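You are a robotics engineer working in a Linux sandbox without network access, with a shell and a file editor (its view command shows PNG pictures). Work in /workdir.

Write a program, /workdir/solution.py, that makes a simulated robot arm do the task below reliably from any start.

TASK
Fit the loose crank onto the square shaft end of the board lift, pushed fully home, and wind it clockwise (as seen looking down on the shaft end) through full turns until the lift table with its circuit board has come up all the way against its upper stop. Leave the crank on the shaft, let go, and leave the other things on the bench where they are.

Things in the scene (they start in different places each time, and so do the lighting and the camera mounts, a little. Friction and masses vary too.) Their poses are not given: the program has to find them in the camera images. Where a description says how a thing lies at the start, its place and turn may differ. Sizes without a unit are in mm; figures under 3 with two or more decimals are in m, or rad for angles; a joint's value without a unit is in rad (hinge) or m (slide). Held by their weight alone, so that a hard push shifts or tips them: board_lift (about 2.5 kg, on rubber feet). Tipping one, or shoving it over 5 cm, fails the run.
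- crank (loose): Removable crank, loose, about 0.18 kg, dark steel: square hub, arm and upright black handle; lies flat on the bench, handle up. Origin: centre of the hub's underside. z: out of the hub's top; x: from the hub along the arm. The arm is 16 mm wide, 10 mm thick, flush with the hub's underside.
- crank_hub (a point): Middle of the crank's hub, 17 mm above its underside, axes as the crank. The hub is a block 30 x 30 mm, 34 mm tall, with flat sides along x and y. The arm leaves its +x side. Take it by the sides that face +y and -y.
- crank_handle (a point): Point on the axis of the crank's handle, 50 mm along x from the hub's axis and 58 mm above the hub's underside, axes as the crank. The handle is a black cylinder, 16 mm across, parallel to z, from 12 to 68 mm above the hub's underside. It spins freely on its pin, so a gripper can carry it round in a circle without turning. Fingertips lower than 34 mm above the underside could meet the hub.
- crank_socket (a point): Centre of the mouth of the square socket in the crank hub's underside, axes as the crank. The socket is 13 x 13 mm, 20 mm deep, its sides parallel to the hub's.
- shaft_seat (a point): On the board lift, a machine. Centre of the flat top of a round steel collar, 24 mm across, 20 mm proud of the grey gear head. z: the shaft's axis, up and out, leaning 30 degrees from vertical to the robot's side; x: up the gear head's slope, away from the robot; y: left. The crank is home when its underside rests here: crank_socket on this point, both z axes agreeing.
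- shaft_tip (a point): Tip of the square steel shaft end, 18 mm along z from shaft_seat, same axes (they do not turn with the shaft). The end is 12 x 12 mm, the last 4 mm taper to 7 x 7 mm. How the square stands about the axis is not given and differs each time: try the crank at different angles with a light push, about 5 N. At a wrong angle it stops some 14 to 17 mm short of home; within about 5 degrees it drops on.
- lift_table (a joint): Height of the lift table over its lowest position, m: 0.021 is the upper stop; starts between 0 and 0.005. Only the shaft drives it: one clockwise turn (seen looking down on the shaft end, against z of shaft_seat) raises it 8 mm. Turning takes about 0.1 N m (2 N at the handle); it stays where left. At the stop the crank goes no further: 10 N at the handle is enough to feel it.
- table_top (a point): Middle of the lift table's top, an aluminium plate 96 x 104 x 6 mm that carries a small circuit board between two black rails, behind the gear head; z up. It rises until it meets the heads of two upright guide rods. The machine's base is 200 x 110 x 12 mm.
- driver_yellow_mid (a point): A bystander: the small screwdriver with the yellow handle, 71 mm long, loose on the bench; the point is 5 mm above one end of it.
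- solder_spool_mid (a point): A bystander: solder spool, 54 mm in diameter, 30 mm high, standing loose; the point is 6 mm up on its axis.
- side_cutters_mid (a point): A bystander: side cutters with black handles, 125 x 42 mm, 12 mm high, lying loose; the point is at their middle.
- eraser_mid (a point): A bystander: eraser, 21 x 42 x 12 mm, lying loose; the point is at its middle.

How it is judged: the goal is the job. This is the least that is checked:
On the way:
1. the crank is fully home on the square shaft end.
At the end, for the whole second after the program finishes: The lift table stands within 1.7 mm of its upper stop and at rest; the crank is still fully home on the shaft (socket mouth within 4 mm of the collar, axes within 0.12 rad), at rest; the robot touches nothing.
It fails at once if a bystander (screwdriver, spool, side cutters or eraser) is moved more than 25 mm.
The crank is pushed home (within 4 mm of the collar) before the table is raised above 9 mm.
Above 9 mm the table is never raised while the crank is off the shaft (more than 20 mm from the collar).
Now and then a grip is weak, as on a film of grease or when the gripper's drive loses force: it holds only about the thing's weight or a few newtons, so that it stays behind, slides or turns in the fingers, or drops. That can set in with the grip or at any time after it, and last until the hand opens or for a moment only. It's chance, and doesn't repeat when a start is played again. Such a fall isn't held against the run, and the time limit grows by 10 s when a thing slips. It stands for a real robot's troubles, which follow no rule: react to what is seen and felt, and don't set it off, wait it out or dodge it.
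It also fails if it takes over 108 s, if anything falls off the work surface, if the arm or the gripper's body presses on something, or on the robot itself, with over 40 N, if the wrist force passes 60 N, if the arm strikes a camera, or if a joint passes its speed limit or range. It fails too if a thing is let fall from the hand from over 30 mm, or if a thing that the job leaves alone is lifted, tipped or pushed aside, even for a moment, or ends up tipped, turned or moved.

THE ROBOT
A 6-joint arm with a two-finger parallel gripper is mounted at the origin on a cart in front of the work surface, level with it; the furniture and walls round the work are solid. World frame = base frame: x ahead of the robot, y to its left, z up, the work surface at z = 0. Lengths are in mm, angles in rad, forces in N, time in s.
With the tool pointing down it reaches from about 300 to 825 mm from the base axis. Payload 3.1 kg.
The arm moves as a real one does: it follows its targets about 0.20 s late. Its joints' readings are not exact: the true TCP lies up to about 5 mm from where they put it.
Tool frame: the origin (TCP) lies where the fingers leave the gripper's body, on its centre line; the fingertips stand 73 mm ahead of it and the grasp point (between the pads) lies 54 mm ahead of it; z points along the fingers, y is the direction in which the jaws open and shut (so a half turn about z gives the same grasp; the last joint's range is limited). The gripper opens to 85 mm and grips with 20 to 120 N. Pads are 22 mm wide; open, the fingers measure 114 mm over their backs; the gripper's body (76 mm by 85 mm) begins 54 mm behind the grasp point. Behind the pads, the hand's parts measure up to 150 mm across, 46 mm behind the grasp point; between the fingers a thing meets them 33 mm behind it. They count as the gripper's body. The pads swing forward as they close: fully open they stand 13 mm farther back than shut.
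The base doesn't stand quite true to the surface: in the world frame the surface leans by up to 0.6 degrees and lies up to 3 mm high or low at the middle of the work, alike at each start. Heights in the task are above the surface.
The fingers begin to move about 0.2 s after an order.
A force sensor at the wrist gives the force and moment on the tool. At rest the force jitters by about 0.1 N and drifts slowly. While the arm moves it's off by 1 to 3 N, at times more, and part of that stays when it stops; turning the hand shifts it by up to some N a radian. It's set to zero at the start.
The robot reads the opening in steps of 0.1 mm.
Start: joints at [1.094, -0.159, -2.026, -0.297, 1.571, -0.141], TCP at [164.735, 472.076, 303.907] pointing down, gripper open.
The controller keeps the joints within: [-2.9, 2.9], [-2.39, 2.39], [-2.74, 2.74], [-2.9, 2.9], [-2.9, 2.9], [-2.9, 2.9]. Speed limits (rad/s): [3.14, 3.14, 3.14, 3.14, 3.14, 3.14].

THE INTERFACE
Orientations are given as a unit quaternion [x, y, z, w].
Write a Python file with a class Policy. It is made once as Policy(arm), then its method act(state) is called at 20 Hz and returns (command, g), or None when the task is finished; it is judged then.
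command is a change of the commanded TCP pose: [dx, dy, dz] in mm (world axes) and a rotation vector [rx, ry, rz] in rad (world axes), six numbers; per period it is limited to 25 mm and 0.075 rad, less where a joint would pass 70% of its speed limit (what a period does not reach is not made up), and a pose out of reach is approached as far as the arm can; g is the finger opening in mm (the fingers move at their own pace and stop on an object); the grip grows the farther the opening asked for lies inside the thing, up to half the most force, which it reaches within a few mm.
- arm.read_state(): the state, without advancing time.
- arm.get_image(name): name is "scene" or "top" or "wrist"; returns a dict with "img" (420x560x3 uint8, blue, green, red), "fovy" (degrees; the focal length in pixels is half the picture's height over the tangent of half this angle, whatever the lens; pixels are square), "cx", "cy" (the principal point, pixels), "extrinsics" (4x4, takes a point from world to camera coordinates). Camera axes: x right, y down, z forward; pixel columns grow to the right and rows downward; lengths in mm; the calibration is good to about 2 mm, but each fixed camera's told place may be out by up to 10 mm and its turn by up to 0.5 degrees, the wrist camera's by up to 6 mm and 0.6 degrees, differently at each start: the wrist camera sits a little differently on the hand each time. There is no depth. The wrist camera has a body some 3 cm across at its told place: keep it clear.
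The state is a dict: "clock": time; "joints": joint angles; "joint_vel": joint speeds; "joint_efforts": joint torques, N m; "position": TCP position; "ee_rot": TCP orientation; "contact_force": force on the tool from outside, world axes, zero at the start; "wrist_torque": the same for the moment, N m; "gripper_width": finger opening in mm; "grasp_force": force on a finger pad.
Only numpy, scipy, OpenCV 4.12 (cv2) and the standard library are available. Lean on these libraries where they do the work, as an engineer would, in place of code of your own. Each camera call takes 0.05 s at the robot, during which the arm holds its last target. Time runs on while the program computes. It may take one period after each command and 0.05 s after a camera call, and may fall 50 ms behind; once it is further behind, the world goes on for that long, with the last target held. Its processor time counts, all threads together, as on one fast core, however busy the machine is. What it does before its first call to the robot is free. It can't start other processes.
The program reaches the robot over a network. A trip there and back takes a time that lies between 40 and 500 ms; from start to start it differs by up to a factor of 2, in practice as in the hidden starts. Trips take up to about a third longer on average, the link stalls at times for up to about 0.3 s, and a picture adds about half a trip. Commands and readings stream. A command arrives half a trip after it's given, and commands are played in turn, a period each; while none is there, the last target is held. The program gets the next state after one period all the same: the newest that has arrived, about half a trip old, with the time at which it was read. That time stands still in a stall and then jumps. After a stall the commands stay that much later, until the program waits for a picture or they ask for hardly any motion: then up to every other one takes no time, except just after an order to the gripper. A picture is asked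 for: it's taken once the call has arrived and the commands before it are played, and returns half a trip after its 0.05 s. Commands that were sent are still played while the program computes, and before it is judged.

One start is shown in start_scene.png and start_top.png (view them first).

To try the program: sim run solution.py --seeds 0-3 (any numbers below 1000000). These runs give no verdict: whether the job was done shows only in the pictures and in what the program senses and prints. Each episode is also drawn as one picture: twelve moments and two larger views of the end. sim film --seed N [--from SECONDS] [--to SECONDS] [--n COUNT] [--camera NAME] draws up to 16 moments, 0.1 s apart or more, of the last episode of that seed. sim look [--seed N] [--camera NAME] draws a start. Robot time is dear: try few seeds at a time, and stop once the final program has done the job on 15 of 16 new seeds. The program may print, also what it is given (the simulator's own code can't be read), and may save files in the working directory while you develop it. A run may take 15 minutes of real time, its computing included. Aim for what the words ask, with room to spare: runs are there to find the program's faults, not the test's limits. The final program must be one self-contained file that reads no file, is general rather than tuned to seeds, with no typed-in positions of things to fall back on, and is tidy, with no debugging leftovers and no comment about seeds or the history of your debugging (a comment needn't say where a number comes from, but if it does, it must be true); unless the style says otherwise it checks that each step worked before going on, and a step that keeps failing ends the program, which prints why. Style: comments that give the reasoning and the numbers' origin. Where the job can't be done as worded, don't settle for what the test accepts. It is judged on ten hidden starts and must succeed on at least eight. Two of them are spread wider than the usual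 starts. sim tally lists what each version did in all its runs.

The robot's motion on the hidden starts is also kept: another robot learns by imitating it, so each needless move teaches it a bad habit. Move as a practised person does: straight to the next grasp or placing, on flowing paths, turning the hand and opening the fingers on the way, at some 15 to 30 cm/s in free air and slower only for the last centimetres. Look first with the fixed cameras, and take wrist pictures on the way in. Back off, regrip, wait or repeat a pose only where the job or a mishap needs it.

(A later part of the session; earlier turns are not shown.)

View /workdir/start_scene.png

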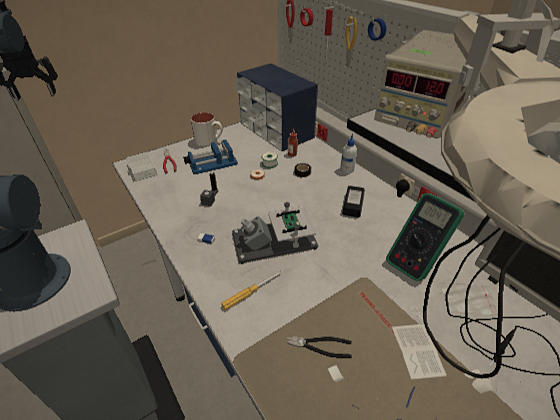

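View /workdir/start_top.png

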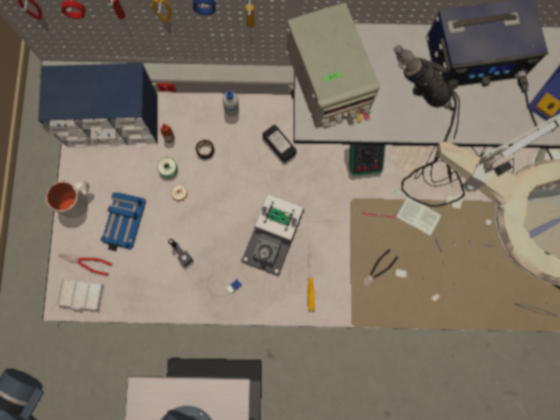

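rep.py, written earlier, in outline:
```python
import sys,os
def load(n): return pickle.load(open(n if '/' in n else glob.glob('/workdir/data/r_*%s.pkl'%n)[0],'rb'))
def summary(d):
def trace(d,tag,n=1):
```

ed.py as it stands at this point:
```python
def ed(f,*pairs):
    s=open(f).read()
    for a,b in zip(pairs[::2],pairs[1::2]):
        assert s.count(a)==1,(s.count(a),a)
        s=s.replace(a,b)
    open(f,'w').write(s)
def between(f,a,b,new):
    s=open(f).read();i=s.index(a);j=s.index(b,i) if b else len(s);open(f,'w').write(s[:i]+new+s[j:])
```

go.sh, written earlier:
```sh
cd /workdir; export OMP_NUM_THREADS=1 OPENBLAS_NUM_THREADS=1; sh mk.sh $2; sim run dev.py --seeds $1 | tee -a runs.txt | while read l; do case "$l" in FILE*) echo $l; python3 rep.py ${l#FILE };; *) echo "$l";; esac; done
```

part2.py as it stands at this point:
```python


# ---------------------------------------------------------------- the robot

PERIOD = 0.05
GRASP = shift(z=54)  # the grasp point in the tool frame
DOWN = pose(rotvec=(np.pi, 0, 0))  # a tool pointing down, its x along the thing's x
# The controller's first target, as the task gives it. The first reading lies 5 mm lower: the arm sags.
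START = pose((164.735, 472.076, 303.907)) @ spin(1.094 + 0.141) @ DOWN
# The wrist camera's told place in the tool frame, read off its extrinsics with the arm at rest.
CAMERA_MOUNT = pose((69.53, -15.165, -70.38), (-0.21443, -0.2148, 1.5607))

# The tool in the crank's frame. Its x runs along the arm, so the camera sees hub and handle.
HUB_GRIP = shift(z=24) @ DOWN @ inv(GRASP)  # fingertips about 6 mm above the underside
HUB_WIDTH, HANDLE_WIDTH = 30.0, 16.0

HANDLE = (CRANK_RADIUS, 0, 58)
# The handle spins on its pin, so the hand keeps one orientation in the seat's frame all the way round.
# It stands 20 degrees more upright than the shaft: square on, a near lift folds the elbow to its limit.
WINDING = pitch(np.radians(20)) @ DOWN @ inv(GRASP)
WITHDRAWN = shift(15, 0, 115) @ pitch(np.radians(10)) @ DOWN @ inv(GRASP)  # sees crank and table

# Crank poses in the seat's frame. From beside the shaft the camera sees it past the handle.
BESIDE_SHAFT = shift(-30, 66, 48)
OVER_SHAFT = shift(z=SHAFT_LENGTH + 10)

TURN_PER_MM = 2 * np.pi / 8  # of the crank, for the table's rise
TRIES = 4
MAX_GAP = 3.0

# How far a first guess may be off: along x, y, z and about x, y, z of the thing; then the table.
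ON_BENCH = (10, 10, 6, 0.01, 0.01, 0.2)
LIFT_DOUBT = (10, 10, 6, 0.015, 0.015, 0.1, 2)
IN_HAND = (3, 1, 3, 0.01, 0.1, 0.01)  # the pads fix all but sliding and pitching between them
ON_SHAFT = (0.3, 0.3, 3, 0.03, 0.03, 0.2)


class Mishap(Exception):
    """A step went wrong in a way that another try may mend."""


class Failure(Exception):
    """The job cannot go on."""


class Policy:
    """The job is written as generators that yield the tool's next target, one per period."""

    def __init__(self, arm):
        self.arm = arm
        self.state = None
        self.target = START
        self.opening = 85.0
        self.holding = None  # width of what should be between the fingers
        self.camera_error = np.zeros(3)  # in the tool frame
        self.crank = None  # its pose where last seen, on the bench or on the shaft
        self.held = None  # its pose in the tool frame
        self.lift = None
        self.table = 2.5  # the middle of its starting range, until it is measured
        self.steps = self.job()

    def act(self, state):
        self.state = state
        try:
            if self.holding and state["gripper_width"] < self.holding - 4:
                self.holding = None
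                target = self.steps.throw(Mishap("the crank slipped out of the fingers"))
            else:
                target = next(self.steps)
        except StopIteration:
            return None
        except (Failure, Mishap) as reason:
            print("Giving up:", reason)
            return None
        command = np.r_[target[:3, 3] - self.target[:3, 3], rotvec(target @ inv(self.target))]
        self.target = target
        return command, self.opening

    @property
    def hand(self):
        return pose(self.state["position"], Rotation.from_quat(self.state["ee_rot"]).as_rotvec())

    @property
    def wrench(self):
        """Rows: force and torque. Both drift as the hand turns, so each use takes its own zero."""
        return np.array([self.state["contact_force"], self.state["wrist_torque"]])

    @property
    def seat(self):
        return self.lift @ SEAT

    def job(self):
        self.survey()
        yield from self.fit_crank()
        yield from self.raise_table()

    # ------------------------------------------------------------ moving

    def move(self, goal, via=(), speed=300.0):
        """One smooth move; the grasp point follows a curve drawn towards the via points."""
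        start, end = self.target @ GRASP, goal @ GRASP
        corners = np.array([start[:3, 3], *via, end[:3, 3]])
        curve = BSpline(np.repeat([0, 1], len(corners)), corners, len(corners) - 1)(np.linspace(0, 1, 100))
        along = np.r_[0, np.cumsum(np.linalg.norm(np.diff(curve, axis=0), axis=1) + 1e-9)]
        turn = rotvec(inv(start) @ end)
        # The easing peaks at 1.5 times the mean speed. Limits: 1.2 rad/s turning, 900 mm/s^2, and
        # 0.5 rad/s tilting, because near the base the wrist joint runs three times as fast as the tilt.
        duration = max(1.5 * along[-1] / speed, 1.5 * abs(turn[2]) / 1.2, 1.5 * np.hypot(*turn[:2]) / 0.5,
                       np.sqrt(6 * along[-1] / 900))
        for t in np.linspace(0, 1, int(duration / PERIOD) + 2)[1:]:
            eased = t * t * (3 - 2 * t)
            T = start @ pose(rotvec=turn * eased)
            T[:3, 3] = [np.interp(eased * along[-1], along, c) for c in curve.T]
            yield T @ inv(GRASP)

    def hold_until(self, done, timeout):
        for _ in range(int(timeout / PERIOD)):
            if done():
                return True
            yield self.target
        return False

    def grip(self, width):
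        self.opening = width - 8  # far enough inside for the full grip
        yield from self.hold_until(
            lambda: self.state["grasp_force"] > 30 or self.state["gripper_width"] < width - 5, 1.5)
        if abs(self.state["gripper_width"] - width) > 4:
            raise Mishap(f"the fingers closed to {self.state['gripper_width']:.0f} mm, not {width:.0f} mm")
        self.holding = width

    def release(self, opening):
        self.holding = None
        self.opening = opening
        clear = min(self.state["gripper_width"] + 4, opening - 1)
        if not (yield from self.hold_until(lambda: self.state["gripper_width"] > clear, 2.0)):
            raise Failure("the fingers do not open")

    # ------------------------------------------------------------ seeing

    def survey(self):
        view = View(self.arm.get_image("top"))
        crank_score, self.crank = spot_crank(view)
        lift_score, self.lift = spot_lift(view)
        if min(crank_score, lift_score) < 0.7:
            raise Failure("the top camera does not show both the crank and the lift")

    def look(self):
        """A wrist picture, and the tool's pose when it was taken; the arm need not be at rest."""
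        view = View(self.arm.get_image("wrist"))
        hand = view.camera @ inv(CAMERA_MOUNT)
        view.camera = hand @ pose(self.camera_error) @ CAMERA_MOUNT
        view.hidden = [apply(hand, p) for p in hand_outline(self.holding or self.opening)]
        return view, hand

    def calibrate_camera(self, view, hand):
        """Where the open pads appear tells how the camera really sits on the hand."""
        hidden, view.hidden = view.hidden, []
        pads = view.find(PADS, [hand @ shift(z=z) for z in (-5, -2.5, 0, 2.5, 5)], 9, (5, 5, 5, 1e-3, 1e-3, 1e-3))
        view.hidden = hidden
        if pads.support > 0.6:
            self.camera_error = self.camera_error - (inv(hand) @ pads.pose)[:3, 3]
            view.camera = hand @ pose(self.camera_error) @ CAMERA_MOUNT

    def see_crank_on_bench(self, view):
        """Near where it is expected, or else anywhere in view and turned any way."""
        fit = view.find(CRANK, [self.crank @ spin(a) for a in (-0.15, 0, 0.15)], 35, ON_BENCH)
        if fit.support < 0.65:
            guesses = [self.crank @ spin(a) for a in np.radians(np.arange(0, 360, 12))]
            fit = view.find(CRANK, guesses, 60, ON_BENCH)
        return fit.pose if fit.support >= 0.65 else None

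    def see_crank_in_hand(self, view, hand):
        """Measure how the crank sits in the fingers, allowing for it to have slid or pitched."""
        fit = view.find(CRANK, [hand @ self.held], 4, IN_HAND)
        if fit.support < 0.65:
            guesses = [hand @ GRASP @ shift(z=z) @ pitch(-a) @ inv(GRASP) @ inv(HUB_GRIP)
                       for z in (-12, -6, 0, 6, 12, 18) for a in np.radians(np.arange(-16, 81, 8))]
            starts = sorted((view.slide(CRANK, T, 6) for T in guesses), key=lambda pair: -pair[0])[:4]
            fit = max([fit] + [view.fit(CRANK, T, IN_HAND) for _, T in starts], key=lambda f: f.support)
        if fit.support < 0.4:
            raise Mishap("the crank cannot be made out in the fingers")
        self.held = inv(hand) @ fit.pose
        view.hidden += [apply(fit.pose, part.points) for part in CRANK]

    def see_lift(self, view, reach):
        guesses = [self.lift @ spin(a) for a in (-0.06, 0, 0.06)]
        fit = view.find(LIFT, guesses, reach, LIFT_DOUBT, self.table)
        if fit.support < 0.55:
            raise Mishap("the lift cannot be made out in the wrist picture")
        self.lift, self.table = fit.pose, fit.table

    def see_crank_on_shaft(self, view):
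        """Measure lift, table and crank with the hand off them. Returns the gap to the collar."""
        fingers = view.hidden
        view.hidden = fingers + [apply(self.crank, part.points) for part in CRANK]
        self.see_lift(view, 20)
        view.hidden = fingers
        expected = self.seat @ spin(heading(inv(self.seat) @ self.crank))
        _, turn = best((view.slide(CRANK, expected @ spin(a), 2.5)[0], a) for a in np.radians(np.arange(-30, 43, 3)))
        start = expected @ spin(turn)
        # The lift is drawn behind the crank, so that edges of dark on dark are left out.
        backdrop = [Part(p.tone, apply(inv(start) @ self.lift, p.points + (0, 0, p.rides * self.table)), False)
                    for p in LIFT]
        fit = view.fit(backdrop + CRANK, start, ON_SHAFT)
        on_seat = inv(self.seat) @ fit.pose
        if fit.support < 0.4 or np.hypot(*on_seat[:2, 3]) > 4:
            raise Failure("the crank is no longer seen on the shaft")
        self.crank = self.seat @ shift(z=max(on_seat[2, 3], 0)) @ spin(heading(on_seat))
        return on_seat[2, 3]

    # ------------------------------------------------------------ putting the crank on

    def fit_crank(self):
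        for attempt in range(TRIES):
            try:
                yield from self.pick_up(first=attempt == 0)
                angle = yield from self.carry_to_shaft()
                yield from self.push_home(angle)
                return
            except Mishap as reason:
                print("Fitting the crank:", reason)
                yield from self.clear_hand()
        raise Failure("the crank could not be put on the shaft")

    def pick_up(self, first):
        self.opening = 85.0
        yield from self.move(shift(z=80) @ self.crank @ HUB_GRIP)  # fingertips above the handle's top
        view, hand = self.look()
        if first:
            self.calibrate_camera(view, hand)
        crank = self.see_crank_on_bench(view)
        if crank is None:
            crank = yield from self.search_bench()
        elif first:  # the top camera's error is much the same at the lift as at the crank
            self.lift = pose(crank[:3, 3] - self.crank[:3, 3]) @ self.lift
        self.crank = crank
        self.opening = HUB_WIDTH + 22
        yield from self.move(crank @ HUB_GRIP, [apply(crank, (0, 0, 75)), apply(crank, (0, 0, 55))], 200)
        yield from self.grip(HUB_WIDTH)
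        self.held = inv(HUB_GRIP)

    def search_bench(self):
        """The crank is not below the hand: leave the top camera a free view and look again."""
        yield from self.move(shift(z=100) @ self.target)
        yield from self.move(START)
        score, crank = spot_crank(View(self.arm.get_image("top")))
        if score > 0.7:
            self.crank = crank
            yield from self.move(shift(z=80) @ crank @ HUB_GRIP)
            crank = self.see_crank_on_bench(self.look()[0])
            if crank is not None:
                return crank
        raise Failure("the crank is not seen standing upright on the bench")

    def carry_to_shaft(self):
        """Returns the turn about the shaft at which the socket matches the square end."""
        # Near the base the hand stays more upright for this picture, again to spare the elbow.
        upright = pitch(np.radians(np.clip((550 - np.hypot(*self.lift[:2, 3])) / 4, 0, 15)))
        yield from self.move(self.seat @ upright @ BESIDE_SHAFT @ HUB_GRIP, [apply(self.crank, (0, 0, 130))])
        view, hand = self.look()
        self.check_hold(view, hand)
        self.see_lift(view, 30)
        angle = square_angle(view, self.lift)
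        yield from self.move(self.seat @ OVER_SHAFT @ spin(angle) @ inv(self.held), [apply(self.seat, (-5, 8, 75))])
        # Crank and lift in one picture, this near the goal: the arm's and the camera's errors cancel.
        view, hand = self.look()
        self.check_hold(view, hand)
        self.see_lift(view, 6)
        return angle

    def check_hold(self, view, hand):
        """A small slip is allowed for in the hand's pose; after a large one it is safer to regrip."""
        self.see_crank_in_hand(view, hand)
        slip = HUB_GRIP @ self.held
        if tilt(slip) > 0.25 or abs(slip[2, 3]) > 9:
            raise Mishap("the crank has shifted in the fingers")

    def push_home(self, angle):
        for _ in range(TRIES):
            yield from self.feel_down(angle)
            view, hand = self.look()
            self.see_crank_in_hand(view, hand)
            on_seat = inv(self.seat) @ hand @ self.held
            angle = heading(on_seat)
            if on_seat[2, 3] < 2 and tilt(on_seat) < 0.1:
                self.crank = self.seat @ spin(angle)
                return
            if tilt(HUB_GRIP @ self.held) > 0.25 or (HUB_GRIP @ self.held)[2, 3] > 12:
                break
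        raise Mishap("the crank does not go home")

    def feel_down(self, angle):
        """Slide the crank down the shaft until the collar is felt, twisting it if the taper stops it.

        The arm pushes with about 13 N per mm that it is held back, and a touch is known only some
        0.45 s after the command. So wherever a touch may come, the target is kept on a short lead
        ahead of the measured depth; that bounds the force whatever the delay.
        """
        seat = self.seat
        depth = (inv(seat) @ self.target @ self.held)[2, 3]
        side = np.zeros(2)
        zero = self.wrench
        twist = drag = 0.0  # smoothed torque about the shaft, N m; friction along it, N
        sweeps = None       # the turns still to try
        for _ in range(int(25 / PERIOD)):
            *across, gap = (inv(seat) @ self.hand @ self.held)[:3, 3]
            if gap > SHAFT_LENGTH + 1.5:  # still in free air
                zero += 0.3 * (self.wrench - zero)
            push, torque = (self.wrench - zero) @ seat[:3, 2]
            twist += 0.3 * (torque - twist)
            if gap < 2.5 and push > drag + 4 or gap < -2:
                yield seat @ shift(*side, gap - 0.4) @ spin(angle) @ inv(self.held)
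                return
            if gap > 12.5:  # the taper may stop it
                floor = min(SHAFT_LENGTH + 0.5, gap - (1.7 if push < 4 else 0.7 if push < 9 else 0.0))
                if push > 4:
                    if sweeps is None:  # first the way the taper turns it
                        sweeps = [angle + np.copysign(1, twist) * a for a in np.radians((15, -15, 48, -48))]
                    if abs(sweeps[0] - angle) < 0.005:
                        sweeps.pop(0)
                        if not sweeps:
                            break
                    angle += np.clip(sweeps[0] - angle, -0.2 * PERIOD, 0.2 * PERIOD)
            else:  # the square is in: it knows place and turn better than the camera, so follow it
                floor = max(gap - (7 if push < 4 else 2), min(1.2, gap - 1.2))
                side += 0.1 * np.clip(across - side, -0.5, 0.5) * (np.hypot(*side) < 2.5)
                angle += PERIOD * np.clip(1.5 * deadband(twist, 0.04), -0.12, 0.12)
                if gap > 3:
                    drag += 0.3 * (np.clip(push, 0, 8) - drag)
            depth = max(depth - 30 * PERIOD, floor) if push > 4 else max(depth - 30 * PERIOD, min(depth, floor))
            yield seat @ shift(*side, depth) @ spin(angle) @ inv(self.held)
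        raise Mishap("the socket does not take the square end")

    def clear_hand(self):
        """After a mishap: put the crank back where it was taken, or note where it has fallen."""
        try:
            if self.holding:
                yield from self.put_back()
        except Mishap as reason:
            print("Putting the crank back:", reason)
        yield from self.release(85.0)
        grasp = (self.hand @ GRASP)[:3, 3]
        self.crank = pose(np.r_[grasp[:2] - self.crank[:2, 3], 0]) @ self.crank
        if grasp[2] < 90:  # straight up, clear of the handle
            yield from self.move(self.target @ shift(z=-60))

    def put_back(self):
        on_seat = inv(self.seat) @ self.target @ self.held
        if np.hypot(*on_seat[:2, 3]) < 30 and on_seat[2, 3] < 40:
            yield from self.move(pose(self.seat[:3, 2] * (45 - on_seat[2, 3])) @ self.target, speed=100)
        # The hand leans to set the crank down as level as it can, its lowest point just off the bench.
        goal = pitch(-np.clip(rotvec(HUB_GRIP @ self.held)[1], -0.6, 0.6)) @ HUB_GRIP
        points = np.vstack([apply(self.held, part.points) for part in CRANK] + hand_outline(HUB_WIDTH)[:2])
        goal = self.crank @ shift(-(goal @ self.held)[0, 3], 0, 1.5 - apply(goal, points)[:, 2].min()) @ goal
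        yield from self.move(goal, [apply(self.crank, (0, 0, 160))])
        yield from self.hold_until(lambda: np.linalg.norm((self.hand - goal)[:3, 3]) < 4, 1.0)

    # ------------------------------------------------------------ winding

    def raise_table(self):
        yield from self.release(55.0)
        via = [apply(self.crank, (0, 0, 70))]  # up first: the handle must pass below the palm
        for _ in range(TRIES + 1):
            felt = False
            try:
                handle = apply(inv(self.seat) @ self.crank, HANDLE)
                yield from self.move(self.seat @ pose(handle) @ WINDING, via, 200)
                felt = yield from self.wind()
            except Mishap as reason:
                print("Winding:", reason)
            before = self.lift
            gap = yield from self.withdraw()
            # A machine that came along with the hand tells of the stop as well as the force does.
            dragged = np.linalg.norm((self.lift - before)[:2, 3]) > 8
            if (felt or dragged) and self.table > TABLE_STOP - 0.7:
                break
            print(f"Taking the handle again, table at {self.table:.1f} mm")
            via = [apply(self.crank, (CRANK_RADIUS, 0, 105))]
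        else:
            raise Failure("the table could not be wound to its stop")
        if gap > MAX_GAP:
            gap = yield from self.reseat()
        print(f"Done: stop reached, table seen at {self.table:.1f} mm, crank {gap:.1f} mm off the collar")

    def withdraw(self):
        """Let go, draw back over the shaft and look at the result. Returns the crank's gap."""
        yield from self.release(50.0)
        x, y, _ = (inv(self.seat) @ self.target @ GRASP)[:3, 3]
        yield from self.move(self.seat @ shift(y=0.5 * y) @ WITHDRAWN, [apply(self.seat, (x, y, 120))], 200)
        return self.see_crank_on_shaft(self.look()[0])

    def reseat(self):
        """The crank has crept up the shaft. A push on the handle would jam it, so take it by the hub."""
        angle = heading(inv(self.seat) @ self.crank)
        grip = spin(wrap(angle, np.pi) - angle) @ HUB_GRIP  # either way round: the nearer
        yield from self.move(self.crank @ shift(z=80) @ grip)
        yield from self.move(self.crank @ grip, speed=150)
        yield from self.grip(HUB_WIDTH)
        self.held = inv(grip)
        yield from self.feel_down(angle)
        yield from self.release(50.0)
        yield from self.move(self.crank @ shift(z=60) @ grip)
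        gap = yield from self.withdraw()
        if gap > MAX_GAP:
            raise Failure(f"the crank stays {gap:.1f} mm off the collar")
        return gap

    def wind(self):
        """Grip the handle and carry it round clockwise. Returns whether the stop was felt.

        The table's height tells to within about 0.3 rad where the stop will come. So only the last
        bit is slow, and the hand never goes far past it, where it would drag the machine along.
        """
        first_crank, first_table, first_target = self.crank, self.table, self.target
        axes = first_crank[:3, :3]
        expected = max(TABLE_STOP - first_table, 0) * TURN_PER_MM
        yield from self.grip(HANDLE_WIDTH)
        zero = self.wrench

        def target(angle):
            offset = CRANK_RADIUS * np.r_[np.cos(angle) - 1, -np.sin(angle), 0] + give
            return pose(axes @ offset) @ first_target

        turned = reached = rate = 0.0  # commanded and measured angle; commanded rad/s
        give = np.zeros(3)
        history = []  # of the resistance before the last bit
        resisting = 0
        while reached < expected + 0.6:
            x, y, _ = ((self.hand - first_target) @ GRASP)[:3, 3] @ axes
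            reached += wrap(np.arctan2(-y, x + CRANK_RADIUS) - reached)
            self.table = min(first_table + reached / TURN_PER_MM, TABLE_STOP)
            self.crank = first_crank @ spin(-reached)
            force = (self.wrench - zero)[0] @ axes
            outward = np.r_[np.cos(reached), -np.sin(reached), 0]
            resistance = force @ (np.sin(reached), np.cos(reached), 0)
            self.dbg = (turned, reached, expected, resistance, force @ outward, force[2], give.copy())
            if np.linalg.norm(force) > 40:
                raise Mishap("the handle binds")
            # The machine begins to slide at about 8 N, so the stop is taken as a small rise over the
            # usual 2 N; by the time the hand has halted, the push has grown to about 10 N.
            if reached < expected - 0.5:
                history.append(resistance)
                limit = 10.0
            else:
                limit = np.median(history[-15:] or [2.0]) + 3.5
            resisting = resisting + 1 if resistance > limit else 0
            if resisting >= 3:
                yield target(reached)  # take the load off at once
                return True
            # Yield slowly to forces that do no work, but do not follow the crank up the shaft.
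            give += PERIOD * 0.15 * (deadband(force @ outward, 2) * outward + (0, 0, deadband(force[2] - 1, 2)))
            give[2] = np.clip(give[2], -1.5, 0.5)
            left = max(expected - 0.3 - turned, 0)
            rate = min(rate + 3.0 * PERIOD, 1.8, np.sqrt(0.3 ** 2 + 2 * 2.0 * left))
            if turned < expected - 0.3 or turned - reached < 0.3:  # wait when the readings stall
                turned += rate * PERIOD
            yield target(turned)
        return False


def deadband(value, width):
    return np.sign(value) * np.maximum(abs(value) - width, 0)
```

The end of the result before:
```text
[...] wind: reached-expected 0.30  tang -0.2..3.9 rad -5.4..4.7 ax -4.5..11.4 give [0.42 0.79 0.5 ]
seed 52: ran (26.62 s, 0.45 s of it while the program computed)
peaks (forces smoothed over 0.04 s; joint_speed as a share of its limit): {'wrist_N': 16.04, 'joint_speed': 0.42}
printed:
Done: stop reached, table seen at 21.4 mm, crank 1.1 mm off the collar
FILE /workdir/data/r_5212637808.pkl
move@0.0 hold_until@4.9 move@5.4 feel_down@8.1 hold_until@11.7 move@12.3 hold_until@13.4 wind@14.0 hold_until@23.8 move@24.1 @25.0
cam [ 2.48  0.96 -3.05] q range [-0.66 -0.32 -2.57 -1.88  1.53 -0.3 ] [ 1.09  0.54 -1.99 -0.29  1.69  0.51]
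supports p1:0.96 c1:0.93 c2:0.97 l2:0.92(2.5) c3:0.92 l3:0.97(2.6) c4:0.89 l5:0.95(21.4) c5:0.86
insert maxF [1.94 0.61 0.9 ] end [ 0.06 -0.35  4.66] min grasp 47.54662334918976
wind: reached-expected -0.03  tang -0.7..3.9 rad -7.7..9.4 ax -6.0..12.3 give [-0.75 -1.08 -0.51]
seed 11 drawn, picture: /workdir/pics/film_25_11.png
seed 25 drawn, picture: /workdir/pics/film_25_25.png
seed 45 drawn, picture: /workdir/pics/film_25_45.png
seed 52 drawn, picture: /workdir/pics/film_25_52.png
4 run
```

```bash
cd /workdir; export OMP_NUM_THREADS=1 OPENBLAS_NUM_THREADS=1; V=1 python3 rep.py 4324677; python3 - <<'E'
from rep import *
d=load('4324677');log=d['log'];d['log']=[l for l in log if 28<l[1]['clock']<33];trace(d,'',5);d['log']=log
ims=[]
for n in('4324677','4375347','7739481','2637808'):
    d=load(n);pi=5;F={f[1]:f for f in d['fits'] if f[0]==pi};v=View(d['pics'][pi][1]);v.camera=F['crank'][5];C=F['crank'][2]
    im=draw(v,CRANK,C,k=3);v.hidden=F['lift'][6];draw(v,LIFT,F['lift'][2],F['lift'][3],3,im);ims.append(im[:950,450:1400]);print(sp(inv(F['lift'][2]@SEAT)@C))
tile(ims,2)
d=load('7739481');print([(l[0].split('/')[-1],round(l[1]['clock'],1),round(l[1]['grasp_force']),round(l[1]['gripper_width'],1)) for l in d['log'] if 0<l[1]['grasp_force']<50])
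E
```

View /workdir/m.png

```text
move@0.0 hold_until@4.4 move@4.9 feel_down@7.5 hold_until@11.3 move@12.0 hold_until@13.1 wind@13.7 hold_until@25.3 move@25.7 move@26.5 hold_until@28.6 feel_down@29.2 @54.2
cam [ 3.33 -1.16  0.  ] q range [-0.67 -0.53 -2.64 -1.86  1.57 -0.52] [ 1.09  0.51 -2.03 -0.29  1.82  0.36]
supports p1:0.98 c1:0.93 c2:0.94 l2:0.81(0.3) c3:0.82 l3:0.90(0.3) c4:0.88 l5:0.81(22.1) c5:0.74
  pic 1 pads 0.98 [399.05  15.64 160.05] [179.2  -12.47  -0.15] 
  pic 1 crank 0.93 [419.92  13.    -2.78] [ -0.36   0.49 -11.21] rel [ 17.9    0.12 -84.8 ] [-0.04  0.4  -3.26]
  pic 2 crank 0.94 [ 464.16 -120.73   92.64] [ -2.47 -27.81  -7.68] rel [-2.8  -0.31 -0.66] [-0.3   0.2   0.16]
  pic 2 lift 0.81 [ 509.68 -209.77   70.33] [ 0.02  0.14 -7.88] table 0.28
  pic 3 crank 0.82 [ 488.93 -197.43  101.28] [  1.2  -30.24 -19.99] rel [-2.89 -0.2  -0.77] [-0.13  0.22  0.2 ]
  pic 3 lift 0.90 [ 510.63 -208.89   69.09] [ 0.18  0.09 -8.01] table 0.30
  pic 4 crank 0.88 [ 510.44 -207.97   69.82] [  2.14 -29.95 -23.09] rel [-2.93 -0.21 -0.67] [-0.18  0.39  0.14]
  pic 5 lift 0.81 [ 512.1  -208.63   70.24] [ 0.01  0.41 -8.23] table 22.15
  pic 5 crank 0.74 [ 510.29 -208.51   72.99] [-37.69  -9.88 122.87] rel [ 23.62 -29.02 -81.28] [-17.22  -3.82 134.36]
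insert maxF [ 9.1   5.01 26.06] end [-7.42  4.69 17.87] min grasp 58.39459776878357
wind: reached-expected 0.18  tang 0.0..3.3 rad -5.9..7.0 ax -4.4..11.6 give [0.08 0.62 0.5 ]
28.02 move [-2.24  1.91 59.76] [ 2.42  1.31 84.47] -44.4 -41.6 F [-3.77  3.26  0.67] w 50.0 0
28.27 move [-2.24  1.91 25.48] [-2.81  0.95 73.34] -44.4 -44.2 F [-4.38  2.96  1.3 ] w 50.0 0
28.52 move [-2.24  1.91  3.42] [-3.76  0.83 44.9 ] -44.4 -44.6 F [-3.33  3.41  0.98] w 50.0 0
28.77 hold_until [-2.24  1.91  2.62] [-4.18  0.76 14.23] -44.4 -44.6 F [-3.6   2.5   0.39] w 50.0 0
29.02 hold_until [-2.24  1.91  2.62] [-3.29  1.07  3.89] -44.4 -44.5 F [-3.45  2.85  0.51] w 45.2 0
29.27 feel_down [0.1  0.09 1.2 ] [0.4  0.34 3.92] 135.5 135.5 F [-5.53  3.72  8.3 ] w 29.1 63
29.52 feel_down [0.26 0.17 1.64] [0.57 0.22 3.64] 135.5 135.5 F [-12.09   6.44  24.11] w 29.1 66
29.77 feel_down [0.51 0.12 1.31] [1.12 0.04 3.31] 135.5 135.5 F [-11.01   6.32  23.71] w 29.1 66
30.02 feel_down [0.75 0.09 1.3 ] [1.16 0.02 3.3 ] 135.5 135.5 F [-12.8    6.85  24.87] w 29.1 66
30.27 feel_down [0.99 0.03 1.2 ] [ 1.52 -0.08  3.14] 135.5 135.5 F [-11.41   6.32  21.95] w 29.1 65
30.52 feel_down [ 1.24 -0.03  1.2 ] [ 1.69 -0.15  3.05] 135.5 135.5 F [-11.33   6.37  21.18] w 29.1 65
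30.77 feel_down [ 1.47 -0.09  1.2 ] [ 1.84 -0.19  3.  ] 135.5 135.5 F [-11.6    6.08  19.7 ] w 29.1 65
31.02 feel_down [ 1.66 -0.14  1.2 ] [ 1.97 -0.22  2.96] 135.5 135.5 F [-11.79   6.03  17.92] w 29.1 65
31.27 feel_down [ 1.8  -0.18  1.2 ] [ 2.02 -0.25  2.95] 135.5 135.5 F [-12.37   6.51  18.31] w 29.1 65
31.52 feel_down [ 1.91 -0.2   1.2 ] [ 2.07 -0.24  2.95] 135.5 135.5 F [-13.28   6.58  18.96] w 29.1 65
31.77 feel_down [ 2.01 -0.23  1.2 ] [ 2.27 -0.3   2.85] 135.5 135.5 F [-11.82   6.22  16.59] w 29.1 65
32.02 feel_down [ 2.13 -0.27  1.2 ] [ 2.32 -0.33  2.8 ] 135.6 135.5 F [-11.88   6.24  16.69] w 29.1 65
32.27 feel_down [ 2.24 -0.3   1.2 ] [ 2.41 -0.35  2.77] 135.6 135.5 F [-11.79   6.24  16.65] w 29.1 65
32.52 feel_down [ 2.33 -0.33  1.2 ] [ 2.48 -0.39  2.72] 135.6 135.5 F [-11.92   6.38  16.65] w 29.1 65
32.77 feel_down [ 2.41 -0.36  1.2 ] [ 2.54 -0.41  2.69] 135.6 135.5 F [-11.78   6.42  16.65] w 29.1 65
[-0.21 -0.14  3.28] [ -3.31   1.31 135.43]
[-0.1  -0.11  1.88] [ -4.26   1.5  135.63]
[-0.14  0.11  1.98] [   2.51    1.66 -137.84]
[-0.06  0.02  1.1 ] [   1.08    1.16 -139.33]
[('move', 6.2, 26, 29.6), ('move', 6.3, 14, 29.8), ('hold_until', 15.5, 8, 15.5), ('move', 27.0, 1, 19.0), ('move', 27.0, 0, 26.3)]
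```

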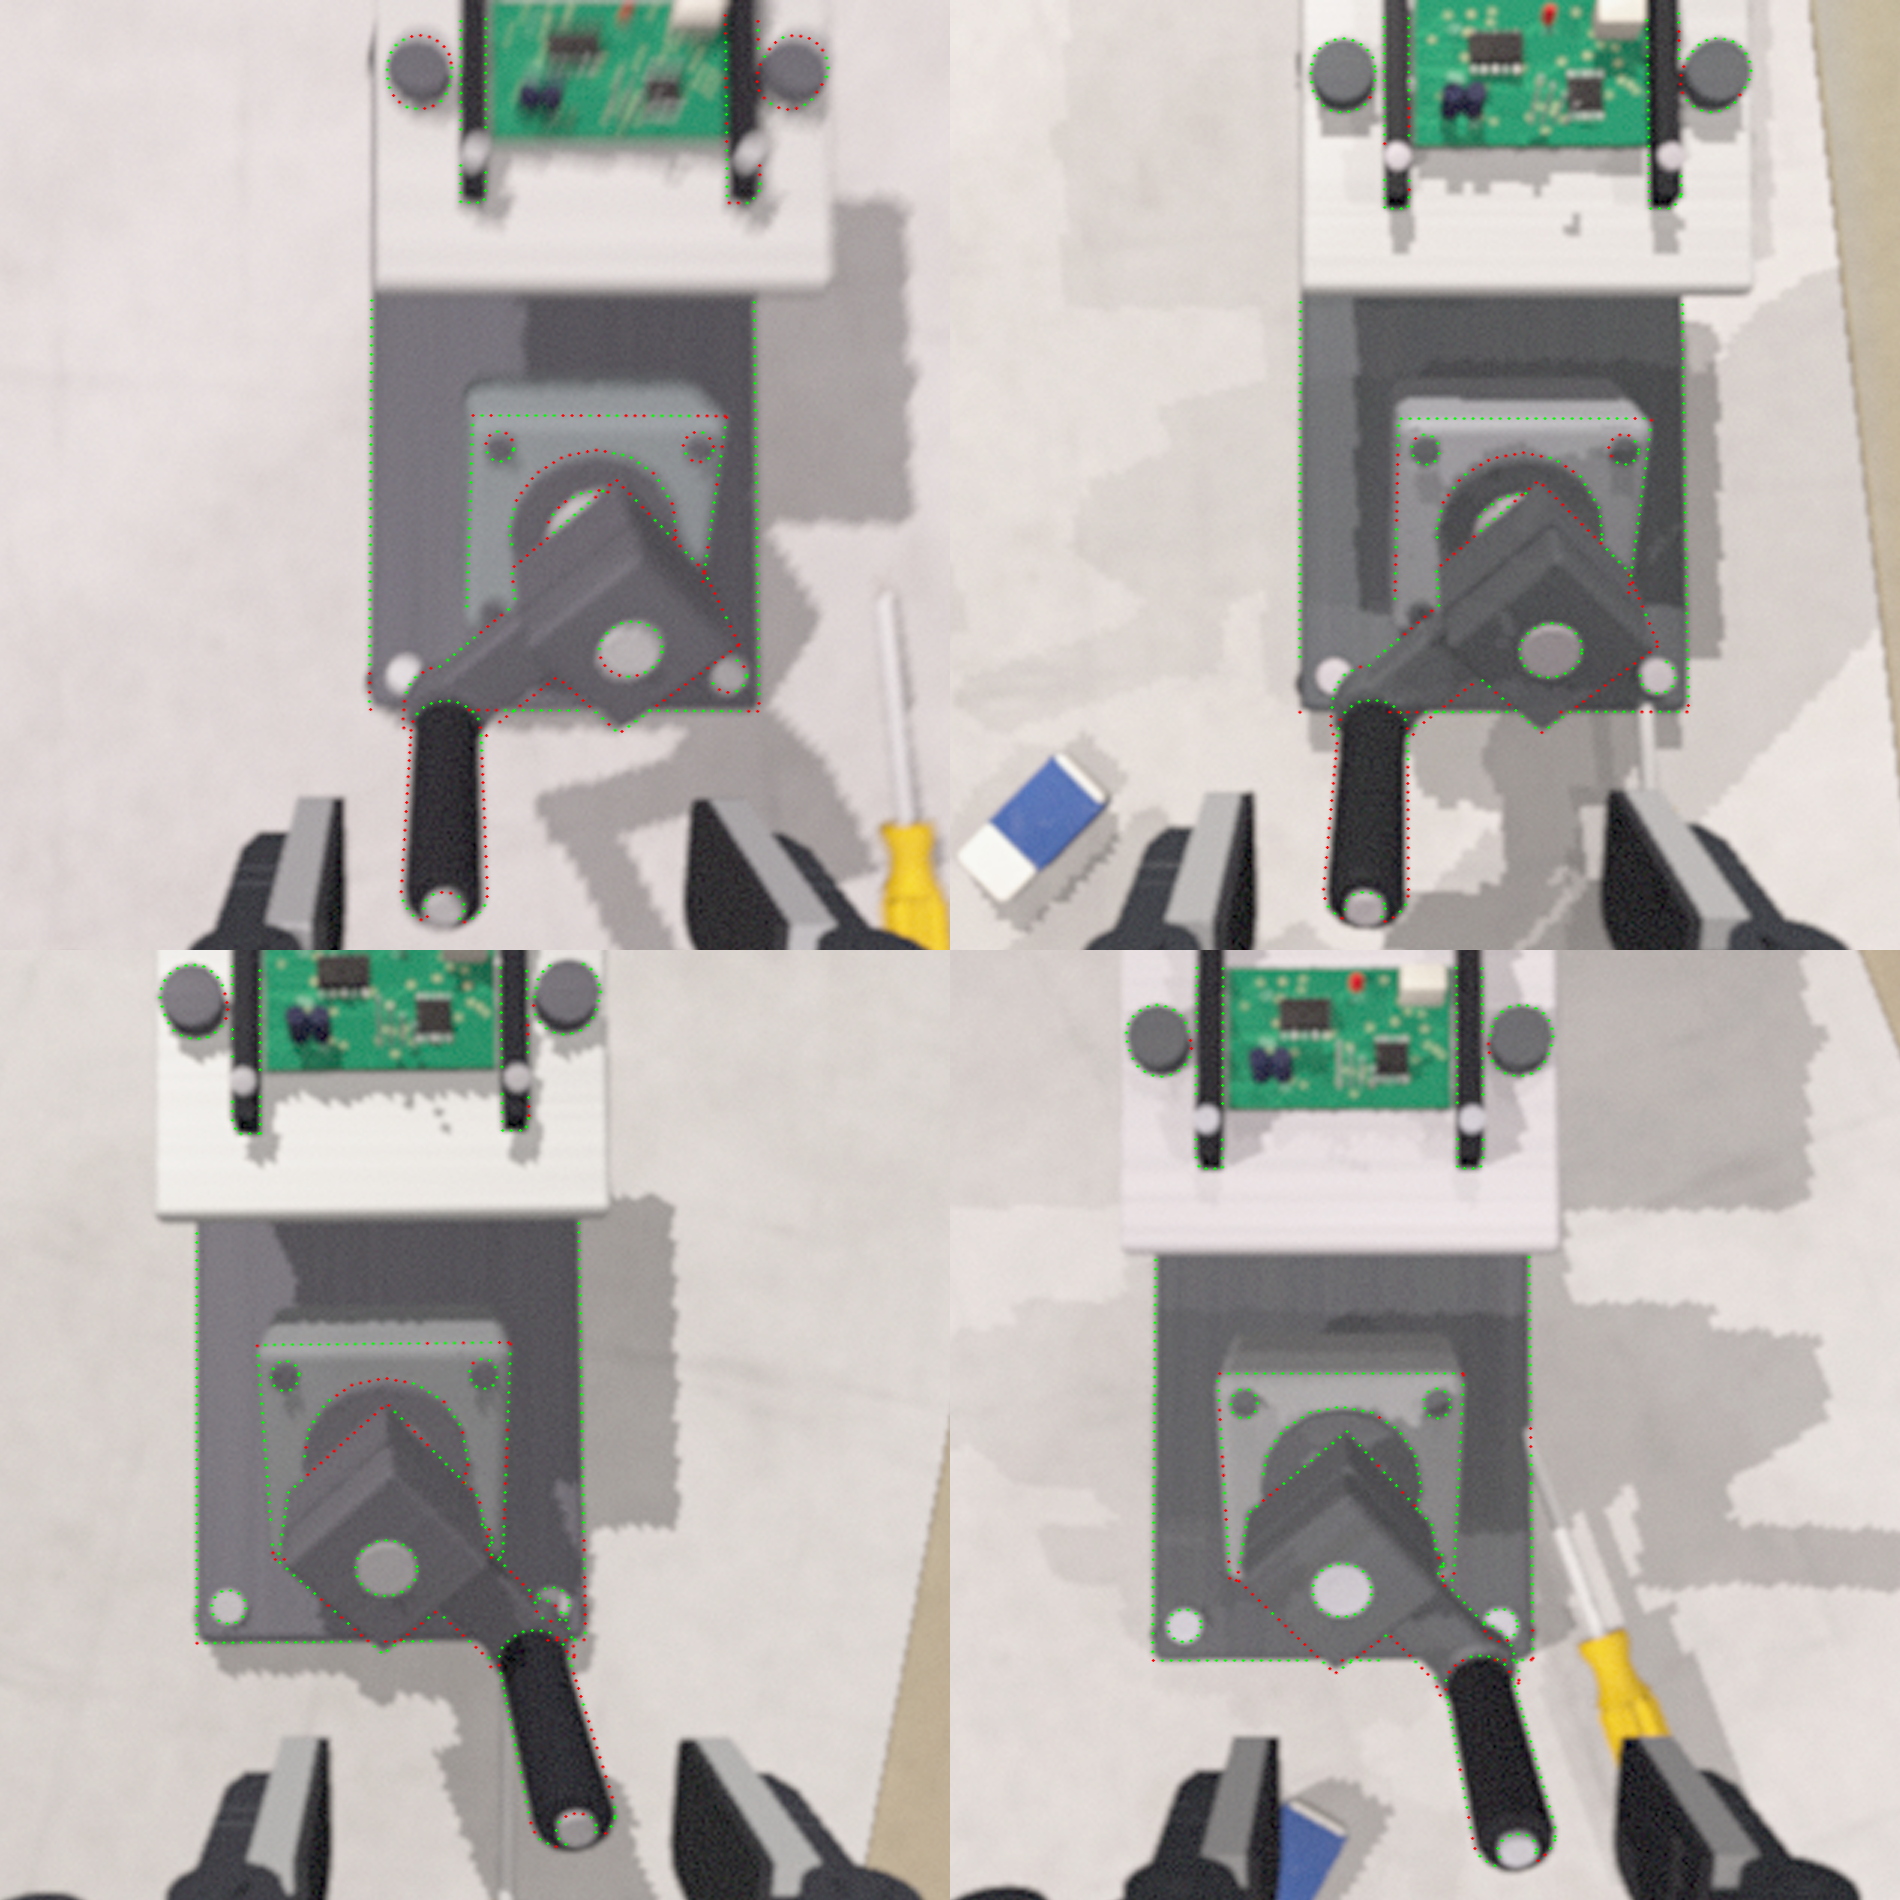

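```bash
cd /workdir; export OMP_NUM_THREADS=1 OPENBLAS_NUM_THREADS=1; python3 - <<'E'
from ed import *
ed('part2.py','''            if gap < 2.5 and push > drag + 4 or gap < -2:''','''            if gap < 2.5 and push > drag + 4 or gap < 5 and push > 14 or gap < -2:''',
'''    def look(self):
        """A wrist picture, and the tool's pose when it was taken; the arm need not be at rest."""
''','''    def steady_look(self, periods):
        """The arm runs 0.2 s behind its target, and in dim light that motion blurs the picture."""
        for _ in range(periods):
            yield self.target
        return self.look()

    def look(self):
        """A wrist picture, and the tool's pose when it was taken; the arm need not be at rest."""
''','''the arm's and the camera's errors cancel.
        view, hand = self.look()''','''the arm's and the camera's errors cancel.
        view, hand = yield from self.steady_look(3)''',
'''        return self.see_crank_on_shaft(self.look()[0])''','''        view, _ = yield from self.steady_look(6)
        return self.see_crank_on_shaft(view)''',
'''        self.crank = self.seat @ shift(z=max(on_seat[2, 3], 0)) @ spin(heading(on_seat))
        return on_seat[2, 3]''','''        # With its handle downhill the crank tips in the socket's play, and then looks higher than it is.
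        gap = max(on_seat[2, 3] - 20 * tilt(on_seat), 0)
        self.crank = self.seat @ shift(z=gap) @ spin(heading(on_seat))
        return gap''','MAX_GAP = 3.0','MAX_GAP = 2.5')
E
cat > inj.py <<'E'

_Q=Policy
class Policy(_Q):
    n=0
    def act(s,st):
        r=super().act(st)
        if r is None: return r
        c,g=r;tag=s.log[-1][0]
        if SC[0] in tag or s.n: s.n+=1
        if SC[1]<s.n<=SC[2] and (s.holding or s.n<SC[1]+14): g=SC[3]
        elif s.n>SC[1] and not s.holding: s.n=10**6
        return c,g
E
t(){ (echo "SC=$2"; cat inj.py) > inj_.py; echo "== $2"; sh go.sh $1 inj_.py | grep -v -e '^cam' -e '^printed' -e '1 run'; }
t 7 "('carry',0,22,33)"; t 9 "('carry',15,24,34)"; t 10 "('wind',90,104,19)"
cat > inj_.py <<'E'
_sa=square_angle
def square_angle(v,L): return wrap(_sa(v,L)+np.radians(24),np.pi/2)
E
sh go.sh 12 inj_.py
```

```text
== ('carry',0,22,33)
seed 7: ran (40.37 s, 0.94 s of it while the program computed)
peaks (forces smoothed over 0.04 s; joint_speed as a share of its limit): {'wrist_N': 11.29, 'joint_speed': 0.42}
Fitting the crank: the crank cannot be made out in the fingers
Putting the crank back: the crank slipped out of the fingers
Done: stop reached, table seen at 20.9 mm, crank 0.5 mm off the collar
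FILE /workdir/data/r_5358044162.pkl
move@0.0 hold_until@4.5 move@5.0 move@6.3 hold_until@6.8 move@7.2 move@8.5 move@16.9 hold_until@18.0 move@18.5 steady_look@20.8 feel_down@20.9 hold_until@24.7 move@25.3 hold_until@26.4 wind@27.1 hold_until@37.2 move@37.6 steady_look@38.4 @38.7
supports p1:0.95 c1:0.96 c2:0.15 c3:0.18 c3:0.20 c5:0.97 c6:0.90 l6:0.81(1.5) c7:0.81 l7:0.98(1.2) c8:0.85 l9:0.93(20.9) c9:0.91
insert maxF [0.55 0.4  0.71] end [-0.7   0.35  4.43] min grasp 0.0
wind: reached-expected -0.12  tang -0.4..4.1 rad -8.1..2.8 ax -5.1..6.6 give [ 1.09  0.32 -0.49]
seed 7 drawn, picture: /workdir/pics/film_26_7.png
== ('carry',15,24,34)
seed 9: ran (20.23 s, 1.1 s of it while the program computed)
peaks (forces smoothed over 0.04 s; joint_speed as a share of its limit): {'wrist_N': 5.75, 'joint_speed': 0.49}
Fitting the crank: the crank slipped out of the fingers
Giving up: the crank is not seen standing upright on the bench
FILE /workdir/data/r_5390484110.pkl
move@0.0 hold_until@4.4 move@4.9 hold_until@6.6 move@7.1 move@8.8 @18.2
supports p1:0.94 c1:0.98 c2:0.16 c2:0.26 c4:0.32 c4:0.18
seed 9 drawn, picture: /workdir/pics/film_27_9.png
== ('wind',90,104,19)
seed 10: ran (34.43 s, 0.28 s of it while the program computed)
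peaks (forces smoothed over 0.04 s; joint_speed as a share of its limit): {'wrist_N': 30.09, 'joint_speed': 0.4}
Winding: the crank slipped out of the fingers
Taking the handle again, table at 11.2 mm
Winding: the fingers closed to 9 mm, not 16 mm
Taking the handle again, table at 10.9 mm
Winding: the fingers closed to 9 mm, not 16 mm
Taking the handle again, table at 11.0 mm
Winding: the fingers closed to 9 mm, not 16 mm
Taking the handle again, table at 11.0 mm
Winding: the fingers closed to 9 mm, not 16 mm
Taking the handle again, table at 11.0 mm
Giving up: the table could not be wound to its stop
FILE /workdir/data/r_5438169104.pkl
move@0.0 hold_until@4.7 move@5.2 steady_look@7.8 feel_down@8.0 hold_until@11.7 move@12.3 hold_until@13.4 wind@14.0 hold_until@19.0 move@19.3 steady_look@20.2 move@20.4 hold_until@21.5 hold_until@22.1 move@22.4 steady_look@23.2 move@23.5 hold_until@24.5 hold_until@25.1 move@25.5 steady_look@26.3 move@26.6 hold_until@27.6 hold_until@28.2 move@28.6 steady_look@29.4 move@29.7 hold_until@30.7 hold_until@31.3 move@31.6 steady_look@32.5 @32.7
supports p1:0.94 c1:0.97 c2:0.93 l2:0.88(2.5) c3:0.89 l3:0.92(2.6) c4:0.87 l5:0.84(11.2) c5:0.53 l6:0.85(10.9) c6:0.42 l7:0.82(11.0) c7:0.55 l8:0.84(11.0) c8:0.42 l9:0.83(11.0) c9:0.48
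insert maxF [0.47 1.   0.65] end [-1.44  0.74  6.3 ] min grasp 0.0
wind: reached-expected -6.57  tang -1.1..4.1 rad -4.1..13.1 ax -3.5..26.8 give [-0.21  0.34  0.34]
seed 10 drawn, picture: /workdir/pics/film_28_10.png
seed 12: ran (29.9 s, 0.26 s of it while the program computed)
peaks (forces smoothed over 0.04 s; joint_speed as a share of its limit): {'wrist_N': 15.85, 'joint_speed': 0.33}
printed:
Done: stop reached, table seen at 21.1 mm, crank 0.0 mm off the collar
FILE /workdir/data/r_5479805305.pkl
move@0.0 hold_until@4.7 move@5.2 steady_look@7.8 feel_down@8.0 hold_until@14.0 move@14.8 hold_until@15.8 wind@16.6 hold_until@26.8 move@27.2 steady_look@27.9 @28.2
cam [-3.31  0.81  5.  ] q range [-0.7  -0.35 -2.65 -1.62  1.56 -1.24] [ 1.09  0.43 -2.03 -0.29  1.97 -0.14]
supports p1:0.93 c1:0.97 c2:0.96 l2:0.86(3.6) c3:0.92 l3:0.95(3.8) c4:0.92 l5:0.91(21.1) c5:0.92
insert maxF [ 2.41  3.59 10.38] end [-2.05  3.08  7.44] min grasp 58.40116202831268
wind: reached-expected 0.21  tang 0.0..3.5 rad -6.9..4.4 ax -6.5..10.5 give [0.52 0.11 0.03]
seed 12 drawn, picture: /workdir/pics/film_29_12.png
1 run
```

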